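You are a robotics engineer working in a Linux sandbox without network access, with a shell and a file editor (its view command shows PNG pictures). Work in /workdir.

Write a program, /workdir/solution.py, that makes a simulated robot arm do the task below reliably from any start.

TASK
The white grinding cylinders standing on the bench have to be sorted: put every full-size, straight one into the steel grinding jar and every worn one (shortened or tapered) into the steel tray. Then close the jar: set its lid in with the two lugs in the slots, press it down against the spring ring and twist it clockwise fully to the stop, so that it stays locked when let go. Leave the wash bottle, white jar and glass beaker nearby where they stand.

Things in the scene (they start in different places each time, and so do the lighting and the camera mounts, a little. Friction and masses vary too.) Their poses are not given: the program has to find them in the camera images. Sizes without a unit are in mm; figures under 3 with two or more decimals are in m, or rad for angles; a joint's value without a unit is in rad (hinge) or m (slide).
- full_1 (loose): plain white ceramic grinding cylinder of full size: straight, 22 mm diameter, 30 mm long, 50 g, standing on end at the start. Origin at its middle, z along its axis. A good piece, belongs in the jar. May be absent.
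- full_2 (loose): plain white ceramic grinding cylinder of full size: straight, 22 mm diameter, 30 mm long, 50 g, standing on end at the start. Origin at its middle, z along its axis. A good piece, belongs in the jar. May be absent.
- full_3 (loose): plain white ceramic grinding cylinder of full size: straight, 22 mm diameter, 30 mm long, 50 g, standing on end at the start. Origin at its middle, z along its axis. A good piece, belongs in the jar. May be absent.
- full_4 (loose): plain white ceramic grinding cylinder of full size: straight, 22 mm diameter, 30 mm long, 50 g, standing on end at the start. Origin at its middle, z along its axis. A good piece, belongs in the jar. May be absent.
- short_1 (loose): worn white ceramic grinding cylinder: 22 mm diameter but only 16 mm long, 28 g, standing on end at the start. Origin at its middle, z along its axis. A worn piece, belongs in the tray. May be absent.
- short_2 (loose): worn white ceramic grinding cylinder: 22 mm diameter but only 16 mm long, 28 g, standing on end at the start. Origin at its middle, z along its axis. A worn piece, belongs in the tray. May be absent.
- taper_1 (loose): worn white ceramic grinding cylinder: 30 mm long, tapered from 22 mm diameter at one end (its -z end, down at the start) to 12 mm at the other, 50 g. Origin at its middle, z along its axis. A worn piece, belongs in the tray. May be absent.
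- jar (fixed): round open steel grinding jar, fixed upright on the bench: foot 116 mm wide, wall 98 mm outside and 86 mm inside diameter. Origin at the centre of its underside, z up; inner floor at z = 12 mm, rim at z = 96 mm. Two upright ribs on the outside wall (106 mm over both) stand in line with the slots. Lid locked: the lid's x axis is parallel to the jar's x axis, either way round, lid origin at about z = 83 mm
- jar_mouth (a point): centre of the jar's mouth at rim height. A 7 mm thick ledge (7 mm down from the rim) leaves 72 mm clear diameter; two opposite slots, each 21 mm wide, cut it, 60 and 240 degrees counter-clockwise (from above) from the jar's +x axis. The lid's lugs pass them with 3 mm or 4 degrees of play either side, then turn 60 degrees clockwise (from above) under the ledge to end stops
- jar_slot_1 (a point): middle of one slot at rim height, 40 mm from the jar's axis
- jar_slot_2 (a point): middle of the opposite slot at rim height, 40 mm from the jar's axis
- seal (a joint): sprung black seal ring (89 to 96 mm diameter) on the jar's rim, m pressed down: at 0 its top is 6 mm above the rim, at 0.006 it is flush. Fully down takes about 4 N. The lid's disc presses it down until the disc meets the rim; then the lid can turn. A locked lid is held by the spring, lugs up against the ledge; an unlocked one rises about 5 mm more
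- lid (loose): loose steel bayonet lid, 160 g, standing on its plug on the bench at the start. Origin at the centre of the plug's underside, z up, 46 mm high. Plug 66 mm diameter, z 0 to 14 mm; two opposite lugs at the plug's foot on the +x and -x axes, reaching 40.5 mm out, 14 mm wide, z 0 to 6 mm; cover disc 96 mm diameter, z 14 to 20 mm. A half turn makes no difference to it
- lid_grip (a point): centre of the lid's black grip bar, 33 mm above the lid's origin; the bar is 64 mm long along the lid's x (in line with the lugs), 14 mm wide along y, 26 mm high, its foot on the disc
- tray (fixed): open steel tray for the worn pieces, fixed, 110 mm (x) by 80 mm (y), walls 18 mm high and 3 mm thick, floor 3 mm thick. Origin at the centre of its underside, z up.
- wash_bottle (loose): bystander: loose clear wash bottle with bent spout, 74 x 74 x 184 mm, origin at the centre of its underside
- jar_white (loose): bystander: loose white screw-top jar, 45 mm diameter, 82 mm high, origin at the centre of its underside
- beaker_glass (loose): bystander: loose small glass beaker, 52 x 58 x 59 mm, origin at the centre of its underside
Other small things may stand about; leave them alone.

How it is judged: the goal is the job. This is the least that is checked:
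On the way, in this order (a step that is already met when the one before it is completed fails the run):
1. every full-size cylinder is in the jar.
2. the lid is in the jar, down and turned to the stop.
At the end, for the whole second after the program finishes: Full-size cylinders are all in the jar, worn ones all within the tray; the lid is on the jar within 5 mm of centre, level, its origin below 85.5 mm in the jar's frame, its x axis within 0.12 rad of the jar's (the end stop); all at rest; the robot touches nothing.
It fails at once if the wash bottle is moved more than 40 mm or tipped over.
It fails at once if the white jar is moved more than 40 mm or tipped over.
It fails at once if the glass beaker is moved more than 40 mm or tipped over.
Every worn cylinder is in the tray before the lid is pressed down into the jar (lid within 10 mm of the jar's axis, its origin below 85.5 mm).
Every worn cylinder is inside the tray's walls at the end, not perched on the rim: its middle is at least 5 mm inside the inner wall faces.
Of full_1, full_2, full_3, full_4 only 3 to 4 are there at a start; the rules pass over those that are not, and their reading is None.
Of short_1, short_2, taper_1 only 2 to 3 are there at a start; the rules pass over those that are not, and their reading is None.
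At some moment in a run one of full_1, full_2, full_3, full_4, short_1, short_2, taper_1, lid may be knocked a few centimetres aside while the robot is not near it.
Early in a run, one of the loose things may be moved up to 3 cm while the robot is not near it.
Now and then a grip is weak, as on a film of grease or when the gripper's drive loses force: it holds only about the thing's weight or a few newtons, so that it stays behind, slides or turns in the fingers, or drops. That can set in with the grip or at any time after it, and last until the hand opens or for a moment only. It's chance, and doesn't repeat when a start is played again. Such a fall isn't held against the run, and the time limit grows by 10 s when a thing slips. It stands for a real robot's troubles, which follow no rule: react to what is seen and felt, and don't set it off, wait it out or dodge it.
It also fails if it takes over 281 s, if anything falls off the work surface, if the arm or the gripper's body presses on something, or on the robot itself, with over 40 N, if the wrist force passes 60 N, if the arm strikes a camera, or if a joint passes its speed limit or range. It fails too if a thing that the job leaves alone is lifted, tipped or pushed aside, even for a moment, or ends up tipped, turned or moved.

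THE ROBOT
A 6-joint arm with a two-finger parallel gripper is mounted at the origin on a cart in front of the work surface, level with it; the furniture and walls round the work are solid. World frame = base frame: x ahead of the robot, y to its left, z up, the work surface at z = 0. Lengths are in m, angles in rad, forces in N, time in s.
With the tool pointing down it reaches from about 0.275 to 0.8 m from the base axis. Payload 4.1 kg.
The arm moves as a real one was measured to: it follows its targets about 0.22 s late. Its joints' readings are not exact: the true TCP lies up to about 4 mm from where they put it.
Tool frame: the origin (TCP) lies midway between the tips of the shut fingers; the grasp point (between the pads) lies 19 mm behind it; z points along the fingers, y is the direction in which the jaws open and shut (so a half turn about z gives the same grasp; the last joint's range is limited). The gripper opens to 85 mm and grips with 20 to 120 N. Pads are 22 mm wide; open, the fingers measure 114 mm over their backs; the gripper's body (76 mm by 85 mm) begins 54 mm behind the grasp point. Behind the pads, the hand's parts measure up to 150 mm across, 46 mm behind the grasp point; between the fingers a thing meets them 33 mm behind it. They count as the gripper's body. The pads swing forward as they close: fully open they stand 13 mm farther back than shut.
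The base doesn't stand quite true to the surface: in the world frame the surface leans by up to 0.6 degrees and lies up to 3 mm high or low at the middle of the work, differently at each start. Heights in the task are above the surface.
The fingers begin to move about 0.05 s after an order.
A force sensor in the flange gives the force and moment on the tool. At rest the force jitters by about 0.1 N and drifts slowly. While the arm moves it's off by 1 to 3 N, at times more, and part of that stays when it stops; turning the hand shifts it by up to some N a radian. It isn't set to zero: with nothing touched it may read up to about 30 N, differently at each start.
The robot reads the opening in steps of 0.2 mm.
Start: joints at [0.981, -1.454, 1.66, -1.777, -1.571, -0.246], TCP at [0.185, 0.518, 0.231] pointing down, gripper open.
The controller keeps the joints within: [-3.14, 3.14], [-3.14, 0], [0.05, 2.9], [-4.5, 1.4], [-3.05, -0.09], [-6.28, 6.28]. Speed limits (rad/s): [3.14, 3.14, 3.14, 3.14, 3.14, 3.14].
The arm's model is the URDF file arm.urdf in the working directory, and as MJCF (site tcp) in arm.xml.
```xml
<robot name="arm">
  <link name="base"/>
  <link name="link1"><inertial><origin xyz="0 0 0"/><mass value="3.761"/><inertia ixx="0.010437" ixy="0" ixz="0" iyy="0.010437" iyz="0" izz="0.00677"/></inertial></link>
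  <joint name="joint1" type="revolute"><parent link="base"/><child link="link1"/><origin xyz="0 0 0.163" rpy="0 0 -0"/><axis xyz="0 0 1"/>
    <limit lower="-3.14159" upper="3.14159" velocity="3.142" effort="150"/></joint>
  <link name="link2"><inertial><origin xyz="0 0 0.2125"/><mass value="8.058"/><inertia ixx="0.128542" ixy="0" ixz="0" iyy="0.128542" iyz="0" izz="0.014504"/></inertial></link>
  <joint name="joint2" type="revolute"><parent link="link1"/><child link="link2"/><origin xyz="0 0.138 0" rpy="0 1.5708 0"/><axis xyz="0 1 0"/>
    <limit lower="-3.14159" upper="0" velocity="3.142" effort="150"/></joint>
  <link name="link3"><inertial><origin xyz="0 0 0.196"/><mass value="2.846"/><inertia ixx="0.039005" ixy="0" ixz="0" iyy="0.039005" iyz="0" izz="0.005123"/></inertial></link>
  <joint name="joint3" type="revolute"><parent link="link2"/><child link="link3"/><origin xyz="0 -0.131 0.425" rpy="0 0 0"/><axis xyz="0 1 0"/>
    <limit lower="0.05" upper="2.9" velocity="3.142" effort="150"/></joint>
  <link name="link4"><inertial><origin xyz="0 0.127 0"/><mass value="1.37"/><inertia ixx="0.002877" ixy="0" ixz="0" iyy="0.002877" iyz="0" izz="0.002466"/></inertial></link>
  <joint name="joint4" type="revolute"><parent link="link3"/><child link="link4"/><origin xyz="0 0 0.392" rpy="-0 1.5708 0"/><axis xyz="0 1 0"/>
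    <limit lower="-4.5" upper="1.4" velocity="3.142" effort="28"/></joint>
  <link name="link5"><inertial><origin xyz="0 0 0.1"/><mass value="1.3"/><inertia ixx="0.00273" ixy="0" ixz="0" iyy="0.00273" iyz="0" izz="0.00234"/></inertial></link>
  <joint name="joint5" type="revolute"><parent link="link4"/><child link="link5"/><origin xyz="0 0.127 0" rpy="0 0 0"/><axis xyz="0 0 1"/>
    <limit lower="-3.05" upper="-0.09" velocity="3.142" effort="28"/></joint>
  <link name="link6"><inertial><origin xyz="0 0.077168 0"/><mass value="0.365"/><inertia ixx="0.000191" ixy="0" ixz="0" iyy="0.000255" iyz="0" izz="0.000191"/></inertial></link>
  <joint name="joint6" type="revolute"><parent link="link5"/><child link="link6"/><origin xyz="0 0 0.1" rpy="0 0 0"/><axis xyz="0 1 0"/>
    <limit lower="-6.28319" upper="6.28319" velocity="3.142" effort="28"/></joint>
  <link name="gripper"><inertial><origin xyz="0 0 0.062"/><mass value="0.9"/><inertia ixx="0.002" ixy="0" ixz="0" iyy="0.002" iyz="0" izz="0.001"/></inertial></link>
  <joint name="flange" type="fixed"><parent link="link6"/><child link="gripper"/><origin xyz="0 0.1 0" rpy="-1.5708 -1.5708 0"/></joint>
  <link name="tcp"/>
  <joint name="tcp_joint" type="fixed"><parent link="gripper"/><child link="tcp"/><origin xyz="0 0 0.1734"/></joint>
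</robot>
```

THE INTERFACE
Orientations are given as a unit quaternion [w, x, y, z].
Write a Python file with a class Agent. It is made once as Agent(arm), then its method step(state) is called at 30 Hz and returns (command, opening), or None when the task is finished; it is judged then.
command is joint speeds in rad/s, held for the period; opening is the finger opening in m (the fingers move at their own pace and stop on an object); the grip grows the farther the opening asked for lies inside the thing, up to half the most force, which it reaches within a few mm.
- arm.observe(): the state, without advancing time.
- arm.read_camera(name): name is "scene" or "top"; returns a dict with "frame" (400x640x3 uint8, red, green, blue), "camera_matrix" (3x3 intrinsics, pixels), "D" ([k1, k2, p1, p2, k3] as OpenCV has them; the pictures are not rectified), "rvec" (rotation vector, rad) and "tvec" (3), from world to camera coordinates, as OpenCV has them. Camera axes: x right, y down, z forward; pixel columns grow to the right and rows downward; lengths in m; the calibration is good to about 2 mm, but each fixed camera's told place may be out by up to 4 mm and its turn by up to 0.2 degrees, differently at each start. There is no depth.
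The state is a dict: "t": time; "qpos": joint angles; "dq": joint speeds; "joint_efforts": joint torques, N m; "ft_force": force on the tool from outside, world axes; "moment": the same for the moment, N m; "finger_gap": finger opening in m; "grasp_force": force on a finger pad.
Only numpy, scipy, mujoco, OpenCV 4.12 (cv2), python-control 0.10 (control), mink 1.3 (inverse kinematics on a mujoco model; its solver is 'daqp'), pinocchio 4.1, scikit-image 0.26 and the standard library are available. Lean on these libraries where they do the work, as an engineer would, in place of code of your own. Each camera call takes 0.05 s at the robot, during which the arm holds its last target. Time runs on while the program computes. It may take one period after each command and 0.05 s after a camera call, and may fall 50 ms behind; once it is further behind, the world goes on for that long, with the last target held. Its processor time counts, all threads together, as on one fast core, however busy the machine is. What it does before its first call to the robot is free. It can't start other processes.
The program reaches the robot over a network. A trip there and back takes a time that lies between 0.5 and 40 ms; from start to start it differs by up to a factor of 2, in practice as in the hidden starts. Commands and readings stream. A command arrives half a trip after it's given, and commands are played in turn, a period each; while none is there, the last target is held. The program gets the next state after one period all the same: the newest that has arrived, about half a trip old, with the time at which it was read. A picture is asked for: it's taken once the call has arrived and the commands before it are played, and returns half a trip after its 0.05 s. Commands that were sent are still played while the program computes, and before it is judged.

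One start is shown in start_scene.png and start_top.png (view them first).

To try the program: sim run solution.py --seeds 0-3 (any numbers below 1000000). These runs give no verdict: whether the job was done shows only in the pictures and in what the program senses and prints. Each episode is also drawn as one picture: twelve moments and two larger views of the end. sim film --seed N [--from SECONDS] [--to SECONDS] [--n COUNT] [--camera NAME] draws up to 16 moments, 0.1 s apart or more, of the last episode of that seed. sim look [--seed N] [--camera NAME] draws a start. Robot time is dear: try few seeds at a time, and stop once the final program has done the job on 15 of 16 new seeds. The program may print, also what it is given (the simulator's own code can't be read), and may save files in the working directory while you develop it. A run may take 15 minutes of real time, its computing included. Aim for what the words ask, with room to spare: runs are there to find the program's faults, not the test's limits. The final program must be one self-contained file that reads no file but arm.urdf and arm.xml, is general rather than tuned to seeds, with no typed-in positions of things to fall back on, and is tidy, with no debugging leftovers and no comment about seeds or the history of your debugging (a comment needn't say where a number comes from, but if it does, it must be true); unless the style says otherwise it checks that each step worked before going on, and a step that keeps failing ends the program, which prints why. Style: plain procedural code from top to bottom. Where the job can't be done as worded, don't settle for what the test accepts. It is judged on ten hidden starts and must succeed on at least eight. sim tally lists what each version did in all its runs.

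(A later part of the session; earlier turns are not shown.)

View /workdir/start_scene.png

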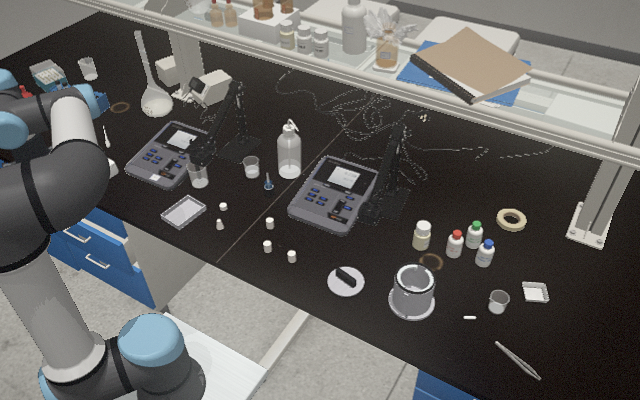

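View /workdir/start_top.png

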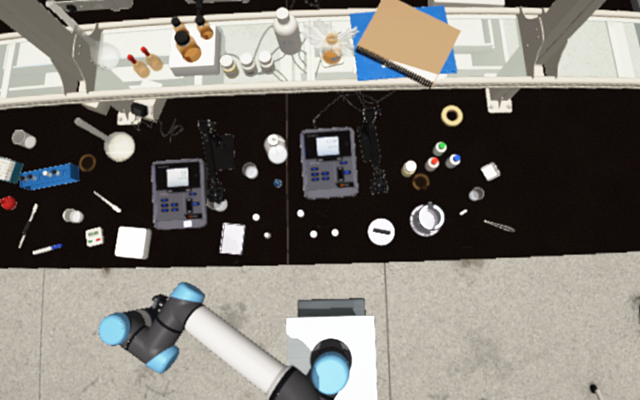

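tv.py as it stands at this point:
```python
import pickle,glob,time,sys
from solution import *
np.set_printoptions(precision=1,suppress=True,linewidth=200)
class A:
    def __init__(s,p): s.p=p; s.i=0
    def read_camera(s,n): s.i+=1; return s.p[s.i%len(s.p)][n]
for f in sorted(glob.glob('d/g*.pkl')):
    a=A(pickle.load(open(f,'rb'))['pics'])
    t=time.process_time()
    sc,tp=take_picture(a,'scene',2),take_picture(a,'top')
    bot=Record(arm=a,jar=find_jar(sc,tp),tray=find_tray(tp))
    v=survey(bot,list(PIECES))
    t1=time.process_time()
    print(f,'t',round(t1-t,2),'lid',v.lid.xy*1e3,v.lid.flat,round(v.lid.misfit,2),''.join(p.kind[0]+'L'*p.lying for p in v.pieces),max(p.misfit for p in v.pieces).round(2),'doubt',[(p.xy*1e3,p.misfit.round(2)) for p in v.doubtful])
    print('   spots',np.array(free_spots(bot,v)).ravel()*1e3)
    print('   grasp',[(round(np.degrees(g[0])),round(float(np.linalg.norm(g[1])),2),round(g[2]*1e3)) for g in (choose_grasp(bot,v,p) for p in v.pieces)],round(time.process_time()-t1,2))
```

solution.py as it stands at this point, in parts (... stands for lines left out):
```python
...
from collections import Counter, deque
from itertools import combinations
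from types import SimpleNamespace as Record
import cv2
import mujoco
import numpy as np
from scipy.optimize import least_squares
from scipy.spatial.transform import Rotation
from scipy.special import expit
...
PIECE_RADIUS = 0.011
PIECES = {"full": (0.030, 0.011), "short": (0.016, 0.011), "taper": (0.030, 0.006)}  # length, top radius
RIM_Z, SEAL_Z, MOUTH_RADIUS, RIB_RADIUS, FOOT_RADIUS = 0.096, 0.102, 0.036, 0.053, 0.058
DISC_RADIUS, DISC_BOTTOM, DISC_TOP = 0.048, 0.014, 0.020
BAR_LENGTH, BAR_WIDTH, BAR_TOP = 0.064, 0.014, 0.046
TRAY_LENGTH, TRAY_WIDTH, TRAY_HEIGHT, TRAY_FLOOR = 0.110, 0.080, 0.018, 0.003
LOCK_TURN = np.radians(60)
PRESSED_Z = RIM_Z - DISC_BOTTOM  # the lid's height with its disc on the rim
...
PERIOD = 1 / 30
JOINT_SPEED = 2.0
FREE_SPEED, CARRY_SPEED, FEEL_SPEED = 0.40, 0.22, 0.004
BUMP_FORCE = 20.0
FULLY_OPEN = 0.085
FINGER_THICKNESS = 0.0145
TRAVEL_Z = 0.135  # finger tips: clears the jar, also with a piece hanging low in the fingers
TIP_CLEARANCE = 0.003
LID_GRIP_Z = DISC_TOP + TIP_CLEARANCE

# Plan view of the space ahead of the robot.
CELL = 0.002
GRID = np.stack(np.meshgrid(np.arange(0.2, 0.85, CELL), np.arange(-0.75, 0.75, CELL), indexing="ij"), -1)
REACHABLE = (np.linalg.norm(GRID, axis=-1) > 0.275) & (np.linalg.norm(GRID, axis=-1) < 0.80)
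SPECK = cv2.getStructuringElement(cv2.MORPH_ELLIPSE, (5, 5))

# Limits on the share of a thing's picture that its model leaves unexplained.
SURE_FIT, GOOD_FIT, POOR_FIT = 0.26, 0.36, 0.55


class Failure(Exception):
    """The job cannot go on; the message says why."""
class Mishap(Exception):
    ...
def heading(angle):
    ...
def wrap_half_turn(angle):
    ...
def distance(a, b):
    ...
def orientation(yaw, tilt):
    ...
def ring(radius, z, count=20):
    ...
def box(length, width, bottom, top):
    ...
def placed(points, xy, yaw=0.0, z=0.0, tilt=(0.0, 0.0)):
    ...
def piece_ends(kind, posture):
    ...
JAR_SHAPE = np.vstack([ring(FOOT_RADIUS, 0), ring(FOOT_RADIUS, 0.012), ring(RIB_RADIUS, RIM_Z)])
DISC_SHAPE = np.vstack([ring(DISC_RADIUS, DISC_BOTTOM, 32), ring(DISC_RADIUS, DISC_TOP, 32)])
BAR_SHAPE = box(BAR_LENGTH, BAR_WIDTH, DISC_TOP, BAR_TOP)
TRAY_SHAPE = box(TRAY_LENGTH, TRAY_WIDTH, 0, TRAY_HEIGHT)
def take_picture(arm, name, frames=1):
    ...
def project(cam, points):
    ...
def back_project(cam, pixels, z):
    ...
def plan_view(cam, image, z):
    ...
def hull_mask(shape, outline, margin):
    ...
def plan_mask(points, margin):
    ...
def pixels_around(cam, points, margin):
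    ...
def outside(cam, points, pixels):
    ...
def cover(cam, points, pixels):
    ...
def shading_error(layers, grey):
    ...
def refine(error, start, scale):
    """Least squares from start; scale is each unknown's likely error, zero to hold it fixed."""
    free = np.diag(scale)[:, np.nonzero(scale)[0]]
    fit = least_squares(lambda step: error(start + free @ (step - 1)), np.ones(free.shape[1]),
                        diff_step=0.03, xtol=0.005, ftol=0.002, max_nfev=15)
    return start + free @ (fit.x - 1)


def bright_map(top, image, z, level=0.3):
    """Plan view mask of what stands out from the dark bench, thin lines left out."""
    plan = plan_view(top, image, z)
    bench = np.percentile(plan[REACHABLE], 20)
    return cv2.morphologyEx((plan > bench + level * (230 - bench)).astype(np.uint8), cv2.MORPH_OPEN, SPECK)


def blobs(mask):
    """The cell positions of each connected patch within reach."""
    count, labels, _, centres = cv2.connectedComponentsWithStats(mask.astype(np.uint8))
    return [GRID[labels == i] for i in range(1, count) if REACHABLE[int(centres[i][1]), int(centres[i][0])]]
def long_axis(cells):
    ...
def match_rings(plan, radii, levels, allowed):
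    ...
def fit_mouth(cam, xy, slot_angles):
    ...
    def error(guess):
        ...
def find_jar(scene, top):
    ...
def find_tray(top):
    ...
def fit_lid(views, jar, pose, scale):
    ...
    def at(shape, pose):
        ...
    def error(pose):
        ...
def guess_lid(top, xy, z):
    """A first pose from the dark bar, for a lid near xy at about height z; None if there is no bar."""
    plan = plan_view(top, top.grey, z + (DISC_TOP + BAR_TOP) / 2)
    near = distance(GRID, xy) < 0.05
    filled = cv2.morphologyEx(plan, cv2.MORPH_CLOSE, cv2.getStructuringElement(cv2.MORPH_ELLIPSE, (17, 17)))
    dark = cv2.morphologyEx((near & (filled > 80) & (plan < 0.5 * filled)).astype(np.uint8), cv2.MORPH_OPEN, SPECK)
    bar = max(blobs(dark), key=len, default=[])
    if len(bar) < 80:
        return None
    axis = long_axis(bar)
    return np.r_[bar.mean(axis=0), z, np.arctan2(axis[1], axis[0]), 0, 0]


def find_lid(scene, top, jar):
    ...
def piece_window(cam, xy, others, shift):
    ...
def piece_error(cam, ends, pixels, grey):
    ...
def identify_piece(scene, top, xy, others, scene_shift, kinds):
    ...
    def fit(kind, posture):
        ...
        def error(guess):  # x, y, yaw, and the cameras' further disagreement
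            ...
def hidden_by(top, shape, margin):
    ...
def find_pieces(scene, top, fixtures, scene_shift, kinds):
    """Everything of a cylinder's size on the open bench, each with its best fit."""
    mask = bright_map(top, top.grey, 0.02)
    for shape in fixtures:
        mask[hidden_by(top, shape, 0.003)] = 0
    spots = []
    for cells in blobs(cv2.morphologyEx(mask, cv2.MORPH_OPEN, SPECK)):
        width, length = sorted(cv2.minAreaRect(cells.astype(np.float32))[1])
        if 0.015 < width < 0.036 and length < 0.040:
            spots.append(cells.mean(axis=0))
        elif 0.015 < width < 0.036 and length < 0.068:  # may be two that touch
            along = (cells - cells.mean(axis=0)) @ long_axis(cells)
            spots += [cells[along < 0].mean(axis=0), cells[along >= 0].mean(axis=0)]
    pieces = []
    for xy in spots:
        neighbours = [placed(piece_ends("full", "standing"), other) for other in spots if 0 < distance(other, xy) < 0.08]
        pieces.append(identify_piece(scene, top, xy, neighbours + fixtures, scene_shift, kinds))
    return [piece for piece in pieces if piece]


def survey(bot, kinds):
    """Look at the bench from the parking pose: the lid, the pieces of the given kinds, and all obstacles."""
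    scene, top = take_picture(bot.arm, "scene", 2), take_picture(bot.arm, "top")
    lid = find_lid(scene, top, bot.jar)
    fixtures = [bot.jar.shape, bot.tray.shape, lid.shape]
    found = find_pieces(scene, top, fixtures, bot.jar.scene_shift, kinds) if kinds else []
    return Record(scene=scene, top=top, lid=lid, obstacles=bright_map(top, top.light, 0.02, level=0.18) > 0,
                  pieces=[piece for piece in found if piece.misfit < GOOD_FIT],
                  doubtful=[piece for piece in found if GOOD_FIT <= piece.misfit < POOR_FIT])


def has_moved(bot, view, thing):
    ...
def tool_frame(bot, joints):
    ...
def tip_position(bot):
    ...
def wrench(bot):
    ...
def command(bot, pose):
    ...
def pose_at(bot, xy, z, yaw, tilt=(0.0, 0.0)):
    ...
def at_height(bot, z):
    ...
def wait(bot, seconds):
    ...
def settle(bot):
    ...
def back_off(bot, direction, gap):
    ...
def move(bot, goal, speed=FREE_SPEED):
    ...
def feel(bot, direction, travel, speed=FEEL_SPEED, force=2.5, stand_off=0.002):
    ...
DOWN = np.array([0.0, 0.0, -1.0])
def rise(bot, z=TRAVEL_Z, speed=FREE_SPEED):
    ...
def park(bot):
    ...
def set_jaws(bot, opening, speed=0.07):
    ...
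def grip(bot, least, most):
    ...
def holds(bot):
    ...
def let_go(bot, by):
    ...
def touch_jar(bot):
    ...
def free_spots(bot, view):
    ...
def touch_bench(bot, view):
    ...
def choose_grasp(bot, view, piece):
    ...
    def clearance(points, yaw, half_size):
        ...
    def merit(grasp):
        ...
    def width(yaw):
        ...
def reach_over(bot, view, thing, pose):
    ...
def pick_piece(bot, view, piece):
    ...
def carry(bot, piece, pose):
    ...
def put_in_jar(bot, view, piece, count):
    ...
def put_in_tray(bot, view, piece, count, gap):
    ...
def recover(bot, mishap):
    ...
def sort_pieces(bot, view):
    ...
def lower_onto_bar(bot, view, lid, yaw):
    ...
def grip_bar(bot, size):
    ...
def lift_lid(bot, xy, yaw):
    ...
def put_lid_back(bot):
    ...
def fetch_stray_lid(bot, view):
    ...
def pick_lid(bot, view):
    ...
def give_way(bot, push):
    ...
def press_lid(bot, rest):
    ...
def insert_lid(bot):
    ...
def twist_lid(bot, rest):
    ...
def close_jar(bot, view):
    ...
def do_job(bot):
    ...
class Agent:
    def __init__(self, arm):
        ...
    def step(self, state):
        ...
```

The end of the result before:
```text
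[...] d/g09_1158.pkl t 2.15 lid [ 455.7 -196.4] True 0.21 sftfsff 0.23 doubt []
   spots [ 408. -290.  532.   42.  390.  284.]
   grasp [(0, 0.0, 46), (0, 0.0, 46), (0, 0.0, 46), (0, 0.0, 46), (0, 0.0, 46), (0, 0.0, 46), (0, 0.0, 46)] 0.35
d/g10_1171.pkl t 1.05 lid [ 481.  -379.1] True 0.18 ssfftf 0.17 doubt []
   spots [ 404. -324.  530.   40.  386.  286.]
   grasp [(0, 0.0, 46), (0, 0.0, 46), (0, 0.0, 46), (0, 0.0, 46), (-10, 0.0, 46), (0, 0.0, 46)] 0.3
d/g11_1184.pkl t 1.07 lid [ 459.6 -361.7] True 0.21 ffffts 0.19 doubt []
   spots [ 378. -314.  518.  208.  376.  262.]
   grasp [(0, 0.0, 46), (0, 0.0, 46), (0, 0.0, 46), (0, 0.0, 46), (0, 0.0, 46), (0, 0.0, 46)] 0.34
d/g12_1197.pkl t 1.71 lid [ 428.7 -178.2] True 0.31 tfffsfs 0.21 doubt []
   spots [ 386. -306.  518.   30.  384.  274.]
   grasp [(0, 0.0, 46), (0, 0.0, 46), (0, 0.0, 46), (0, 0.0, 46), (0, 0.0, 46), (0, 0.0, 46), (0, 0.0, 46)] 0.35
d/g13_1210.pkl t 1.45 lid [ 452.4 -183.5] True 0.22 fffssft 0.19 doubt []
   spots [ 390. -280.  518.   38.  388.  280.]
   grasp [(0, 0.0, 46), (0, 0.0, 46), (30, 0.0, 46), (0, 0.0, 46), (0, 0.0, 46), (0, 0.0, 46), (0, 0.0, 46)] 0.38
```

```bash
cd /workdir; python3 - <<'E'
s=open('solution.py').read()
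s=s.replace('''def bright_map(top, image, z, level=0.3):
    """Plan view mask of what stands out from the dark bench, thin lines left out."""
    plan = plan_view(top, image, z)
    bench = np.percentile(plan[REACHABLE], 20)
    return cv2.morphologyEx((plan > bench + level * (230 - bench)).astype(np.uint8), cv2.MORPH_OPEN, SPECK)
''','''def without_specks(mask, cells=5):
    return cv2.morphologyEx(mask.astype(np.uint8), cv2.MORPH_OPEN, disc_kernel(cells)) > 0


def disc_kernel(cells):
    return cv2.getStructuringElement(cv2.MORPH_ELLIPSE, (cells, cells))


def bright_map(top, image, z, level=0.3):
    """Plan view mask of what stands out from the dark bench, thin lines left out."""
    plan = plan_view(top, image, z)
    bench = np.percentile(plan[REACHABLE], 20)
    return without_specks(plan > bench + level * (230 - bench), 7)
''')
s=s.replace("SPECK = cv2.getStructuringElement(cv2.MORPH_ELLIPSE, (5, 5))\n","")
s=s.replace("cv2.getStructuringElement(cv2.MORPH_ELLIPSE, (17, 17))","disc_kernel(17)")
s=s.replace("cv2.morphologyEx((near & (filled > 80) & (plan < 0.5 * filled)).astype(np.uint8), cv2.MORPH_OPEN, SPECK)","without_specks(near & (filled > 80) & (plan < 0.5 * filled))")
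s=s.replace("blobs(cv2.morphologyEx(mask, cv2.MORPH_OPEN, SPECK))","blobs(without_specks(mask))")
s=s.replace("level=0.18) > 0,","level=0.18),")
open('solution.py','w').write(s)
E
OMP_NUM_THREADS=1 python3 tv.py | grep -v spots
mkdir -p logs; cat > devtail.py <<'E'

import pickle as _p, os as _os
_Base=Agent
class _Arm:
    def __init__(s,a): s.a=a; s.pics=[]; s.t=0
    def read_camera(s,n):
        r=s.a.read_camera(n); s.pics.append((s.t,n,r)); return r
class Agent(_Base):
    def __init__(s,arm):
        s.w=_Arm(arm); _Base.__init__(s,s.w); s.log=[]; s.mem={}
    def step(s,st):
        s.w.t=st['t']; b=s.bot
        try: c=_Base.step(s,st)
        except Exception:
            import traceback; print(traceback.format_exc()); c=None
        g=s.job; names=[]
        while g is not None and getattr(g,'gi_frame',None): names.append(g.gi_code.co_name); g=g.gi_yieldfrom
        p,R=tool_frame(b,st['qpos'])
        s.log.append((np.r_[st['t'],b.pose[:4],p,np.arctan2(R[1,0],R[0,0]),st['ft_force'],st['moment'],st['finger_gap'],st['grasp_force'],b.opening],'/'.join(names[1:])))
        if c is not None and 'inject' in globals(): c=inject(s,st,c,names)
        if c is None:
            n='/workdir/logs/j%.0f_%.0f.pkl'%(b.jar.xy[0]*1e3,-b.jar.xy[1]*1e3); print(n)
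            _p.dump((s.log,s.w.pics),open(n,'wb'))
        return c
E
cat solution.py devtail.py > dev.py; time sim run dev.py --seeds 0
```

```text
d/g00_0.pkl t 2.07 lid [ 435.6 -175.8] True 0.18 ftffssf 0.22 doubt [(array([797.6,  93.5]), np.float64(0.5)), (array([751.2,  91.1]), np.float64(0.49))]
   grasp [(0, 0.0, 46), (0, 0.0, 46), (0, 0.0, 46), (0, 0.0, 46), (0, 0.0, 46), (-20, 0.0, 46), (0, 0.0, 46)] 0.39
d/g01_0.pkl t 1.58 lid [ 494.8 -362.7] True 0.19 fffst 0.19 doubt []
   grasp [(0, 0.0, 46), (0, 0.0, 46), (0, 0.0, 46), (-10, 0.0, 46), (0, 0.0, 46)] 0.27
d/g02_1067.pkl t 1.18 lid [ 487.3 -366.1] True 0.2 fftsfsf 0.23 doubt []
   grasp [(0, 0.0, 46), (0, 0.0, 46), (0, 0.0, 46), (0, 0.0, 46), (0, 0.0, 46), (0, 0.0, 46), (0, 0.0, 46)] 0.36
d/g03_1080.pkl t 1.31 lid [ 422.7 -202.5] True 0.21 fstfsf 0.2 doubt []
   grasp [(0, 0.0, 46), (0, 0.0, 46), (0, 0.0, 46), (0, 0.0, 46), (0, 0.0, 46), (0, 0.0, 46)] 0.28
d/g04_1093.pkl t 1.01 lid [ 478.6 -375.1] True 0.23 sffsff 0.23 doubt []
   grasp [(0, 0.0, 46), (0, 0.0, 46), (0, 0.0, 46), (0, 0.0, 46), (0, 0.0, 46), (0, 0.0, 46)] 0.28
d/g05_1106.pkl t 1.75 lid [ 446.6 -183.9] True 0.25 fsfffst 0.26 doubt []
   grasp [(0, 0.0, 46), (0, 0.0, 46), (0, 0.0, 46), (0, 0.0, 46), (0, 0.0, 46), (0, 0.0, 46), (0, 0.0, 46)] 0.36
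d/g06_1119.pkl t 1.2 lid [ 502.1 -372.3] True 0.22 fffsstf 0.2 doubt []
   grasp [(0, 0.0, 46), (0, 0.0, 46), (0, 0.0, 46), (0, 0.0, 46), (0, 0.0, 46), (0, 0.0, 46), (0, 0.0, 46)] 0.38
d/g07_1132.pkl t 1.27 lid [ 444.4 -181.7] True 0.2 stfff 0.19 doubt []
   grasp [(0, 0.0, 46), (0, 0.0, 46), (0, 0.0, 46), (0, 0.0, 46), (-10, 0.0, 46)] 0.3
d/g08_1145.pkl t 0.95 lid [ 493.7 -376.2] True 0.27 ssffft 0.21 doubt []
   grasp [(0, 0.0, 46), (0, 0.0, 46), (0, 0.0, 46), (0, 0.0, 46), (0, 0.0, 46), (0, 0.0, 46)] 0.34
d/g09_1158.pkl t 1.49 lid [ 455.7 -196.4] True 0.21 sftfsff 0.23 doubt []
   grasp [(0, 0.0, 46), (0, 0.0, 46), (0, 0.0, 46), (0, 0.0, 46), (0, 0.0, 46), (0, 0.0, 46), (0, 0.0, 46)] 0.33
d/g10_1171.pkl t 2.12 lid [ 481.  -379.1] True 0.18 ssfftf 0.17 doubt [(array([ 451.2, -666.8]), np.float64(0.43)), (array([ 464.3, -631.9]), np.float64(0.47))]
   grasp [(0, 0.0, 46), (0, 0.0, 46), (0, 0.0, 46), (0, 0.0, 46), (-10, 0.0, 46), (0, 0.0, 46)] 0.36
d/g11_1184.pkl t 0.93 lid [ 459.6 -361.7] True 0.21 ffffts 0.19 doubt []
   grasp [(0, 0.0, 46), (0, 0.0, 46), (0, 0.0, 46), (0, 0.0, 46), (0, 0.0, 46), (0, 0.0, 46)] 0.31
d/g12_1197.pkl t 1.32 lid [ 428.7 -178.2] True 0.31 tfffsfs 0.21 doubt []
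   grasp [(0, 0.0, 46), (0, 0.0, 46), (0, 0.0, 46), (0, 0.0, 46), (0, 0.0, 46), (0, 0.0, 46), (0, 0.0, 46)] 0.36
d/g13_1210.pkl t 1.44 lid [ 452.4 -183.5] True 0.22 fffssft 0.19 doubt []
   grasp [(0, 0.0, 46), (0, 0.0, 46), (30, 0.0, 46), (0, 0.0, 46), (0, 0.0, 46), (0, 0.0, 46), (0, 0.0, 46)] 0.37
seed 0: ran (165.68 s, 3.08 s of it while the program computed)
  peaks (forces smoothed over 0.04 s; joint_speed as a share of its limit): {'wrist_N': 12.98, 'joint_speed': 0.63}
  printed:
    found {'full': 3, 'short': 1, 'taper': 1}
    chord 0.04773692674234516
    chord 0.0447719508196916
    cal 36.7417 [-0.00294623 -0.00250361] [0.00327551 0.0003335  0.00537903]
    65 s: bad grip (20.2 mm, 58 N)
    75 s: bad grip (20.2 mm, 58 N)
    86 s: bad grip (20.2 mm, 58 N)
    97 s: bad grip (20.2 mm, 58 N)
    107 s: bad grip (20.2 mm, 58 N)
    118 s: bad grip (20.2 mm, 58 N)
    128 s: bad grip (20.2 mm, 58 N)
    138 s: bad grip (20.2 mm, 58 N)
    149 s: bad grip (20.2 mm, 58 N)
    159 s: bad grip (20.2 mm, 58 N)
    164 s: giving up: the pieces could not be sorted
    /workdir/logs/j445_198.pkl
seed 0 drawn, picture: /workdir/pics/film_16_0.png
1 run

real	5m24.639s
user	0m0.046s
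sys	0m0.012s
```

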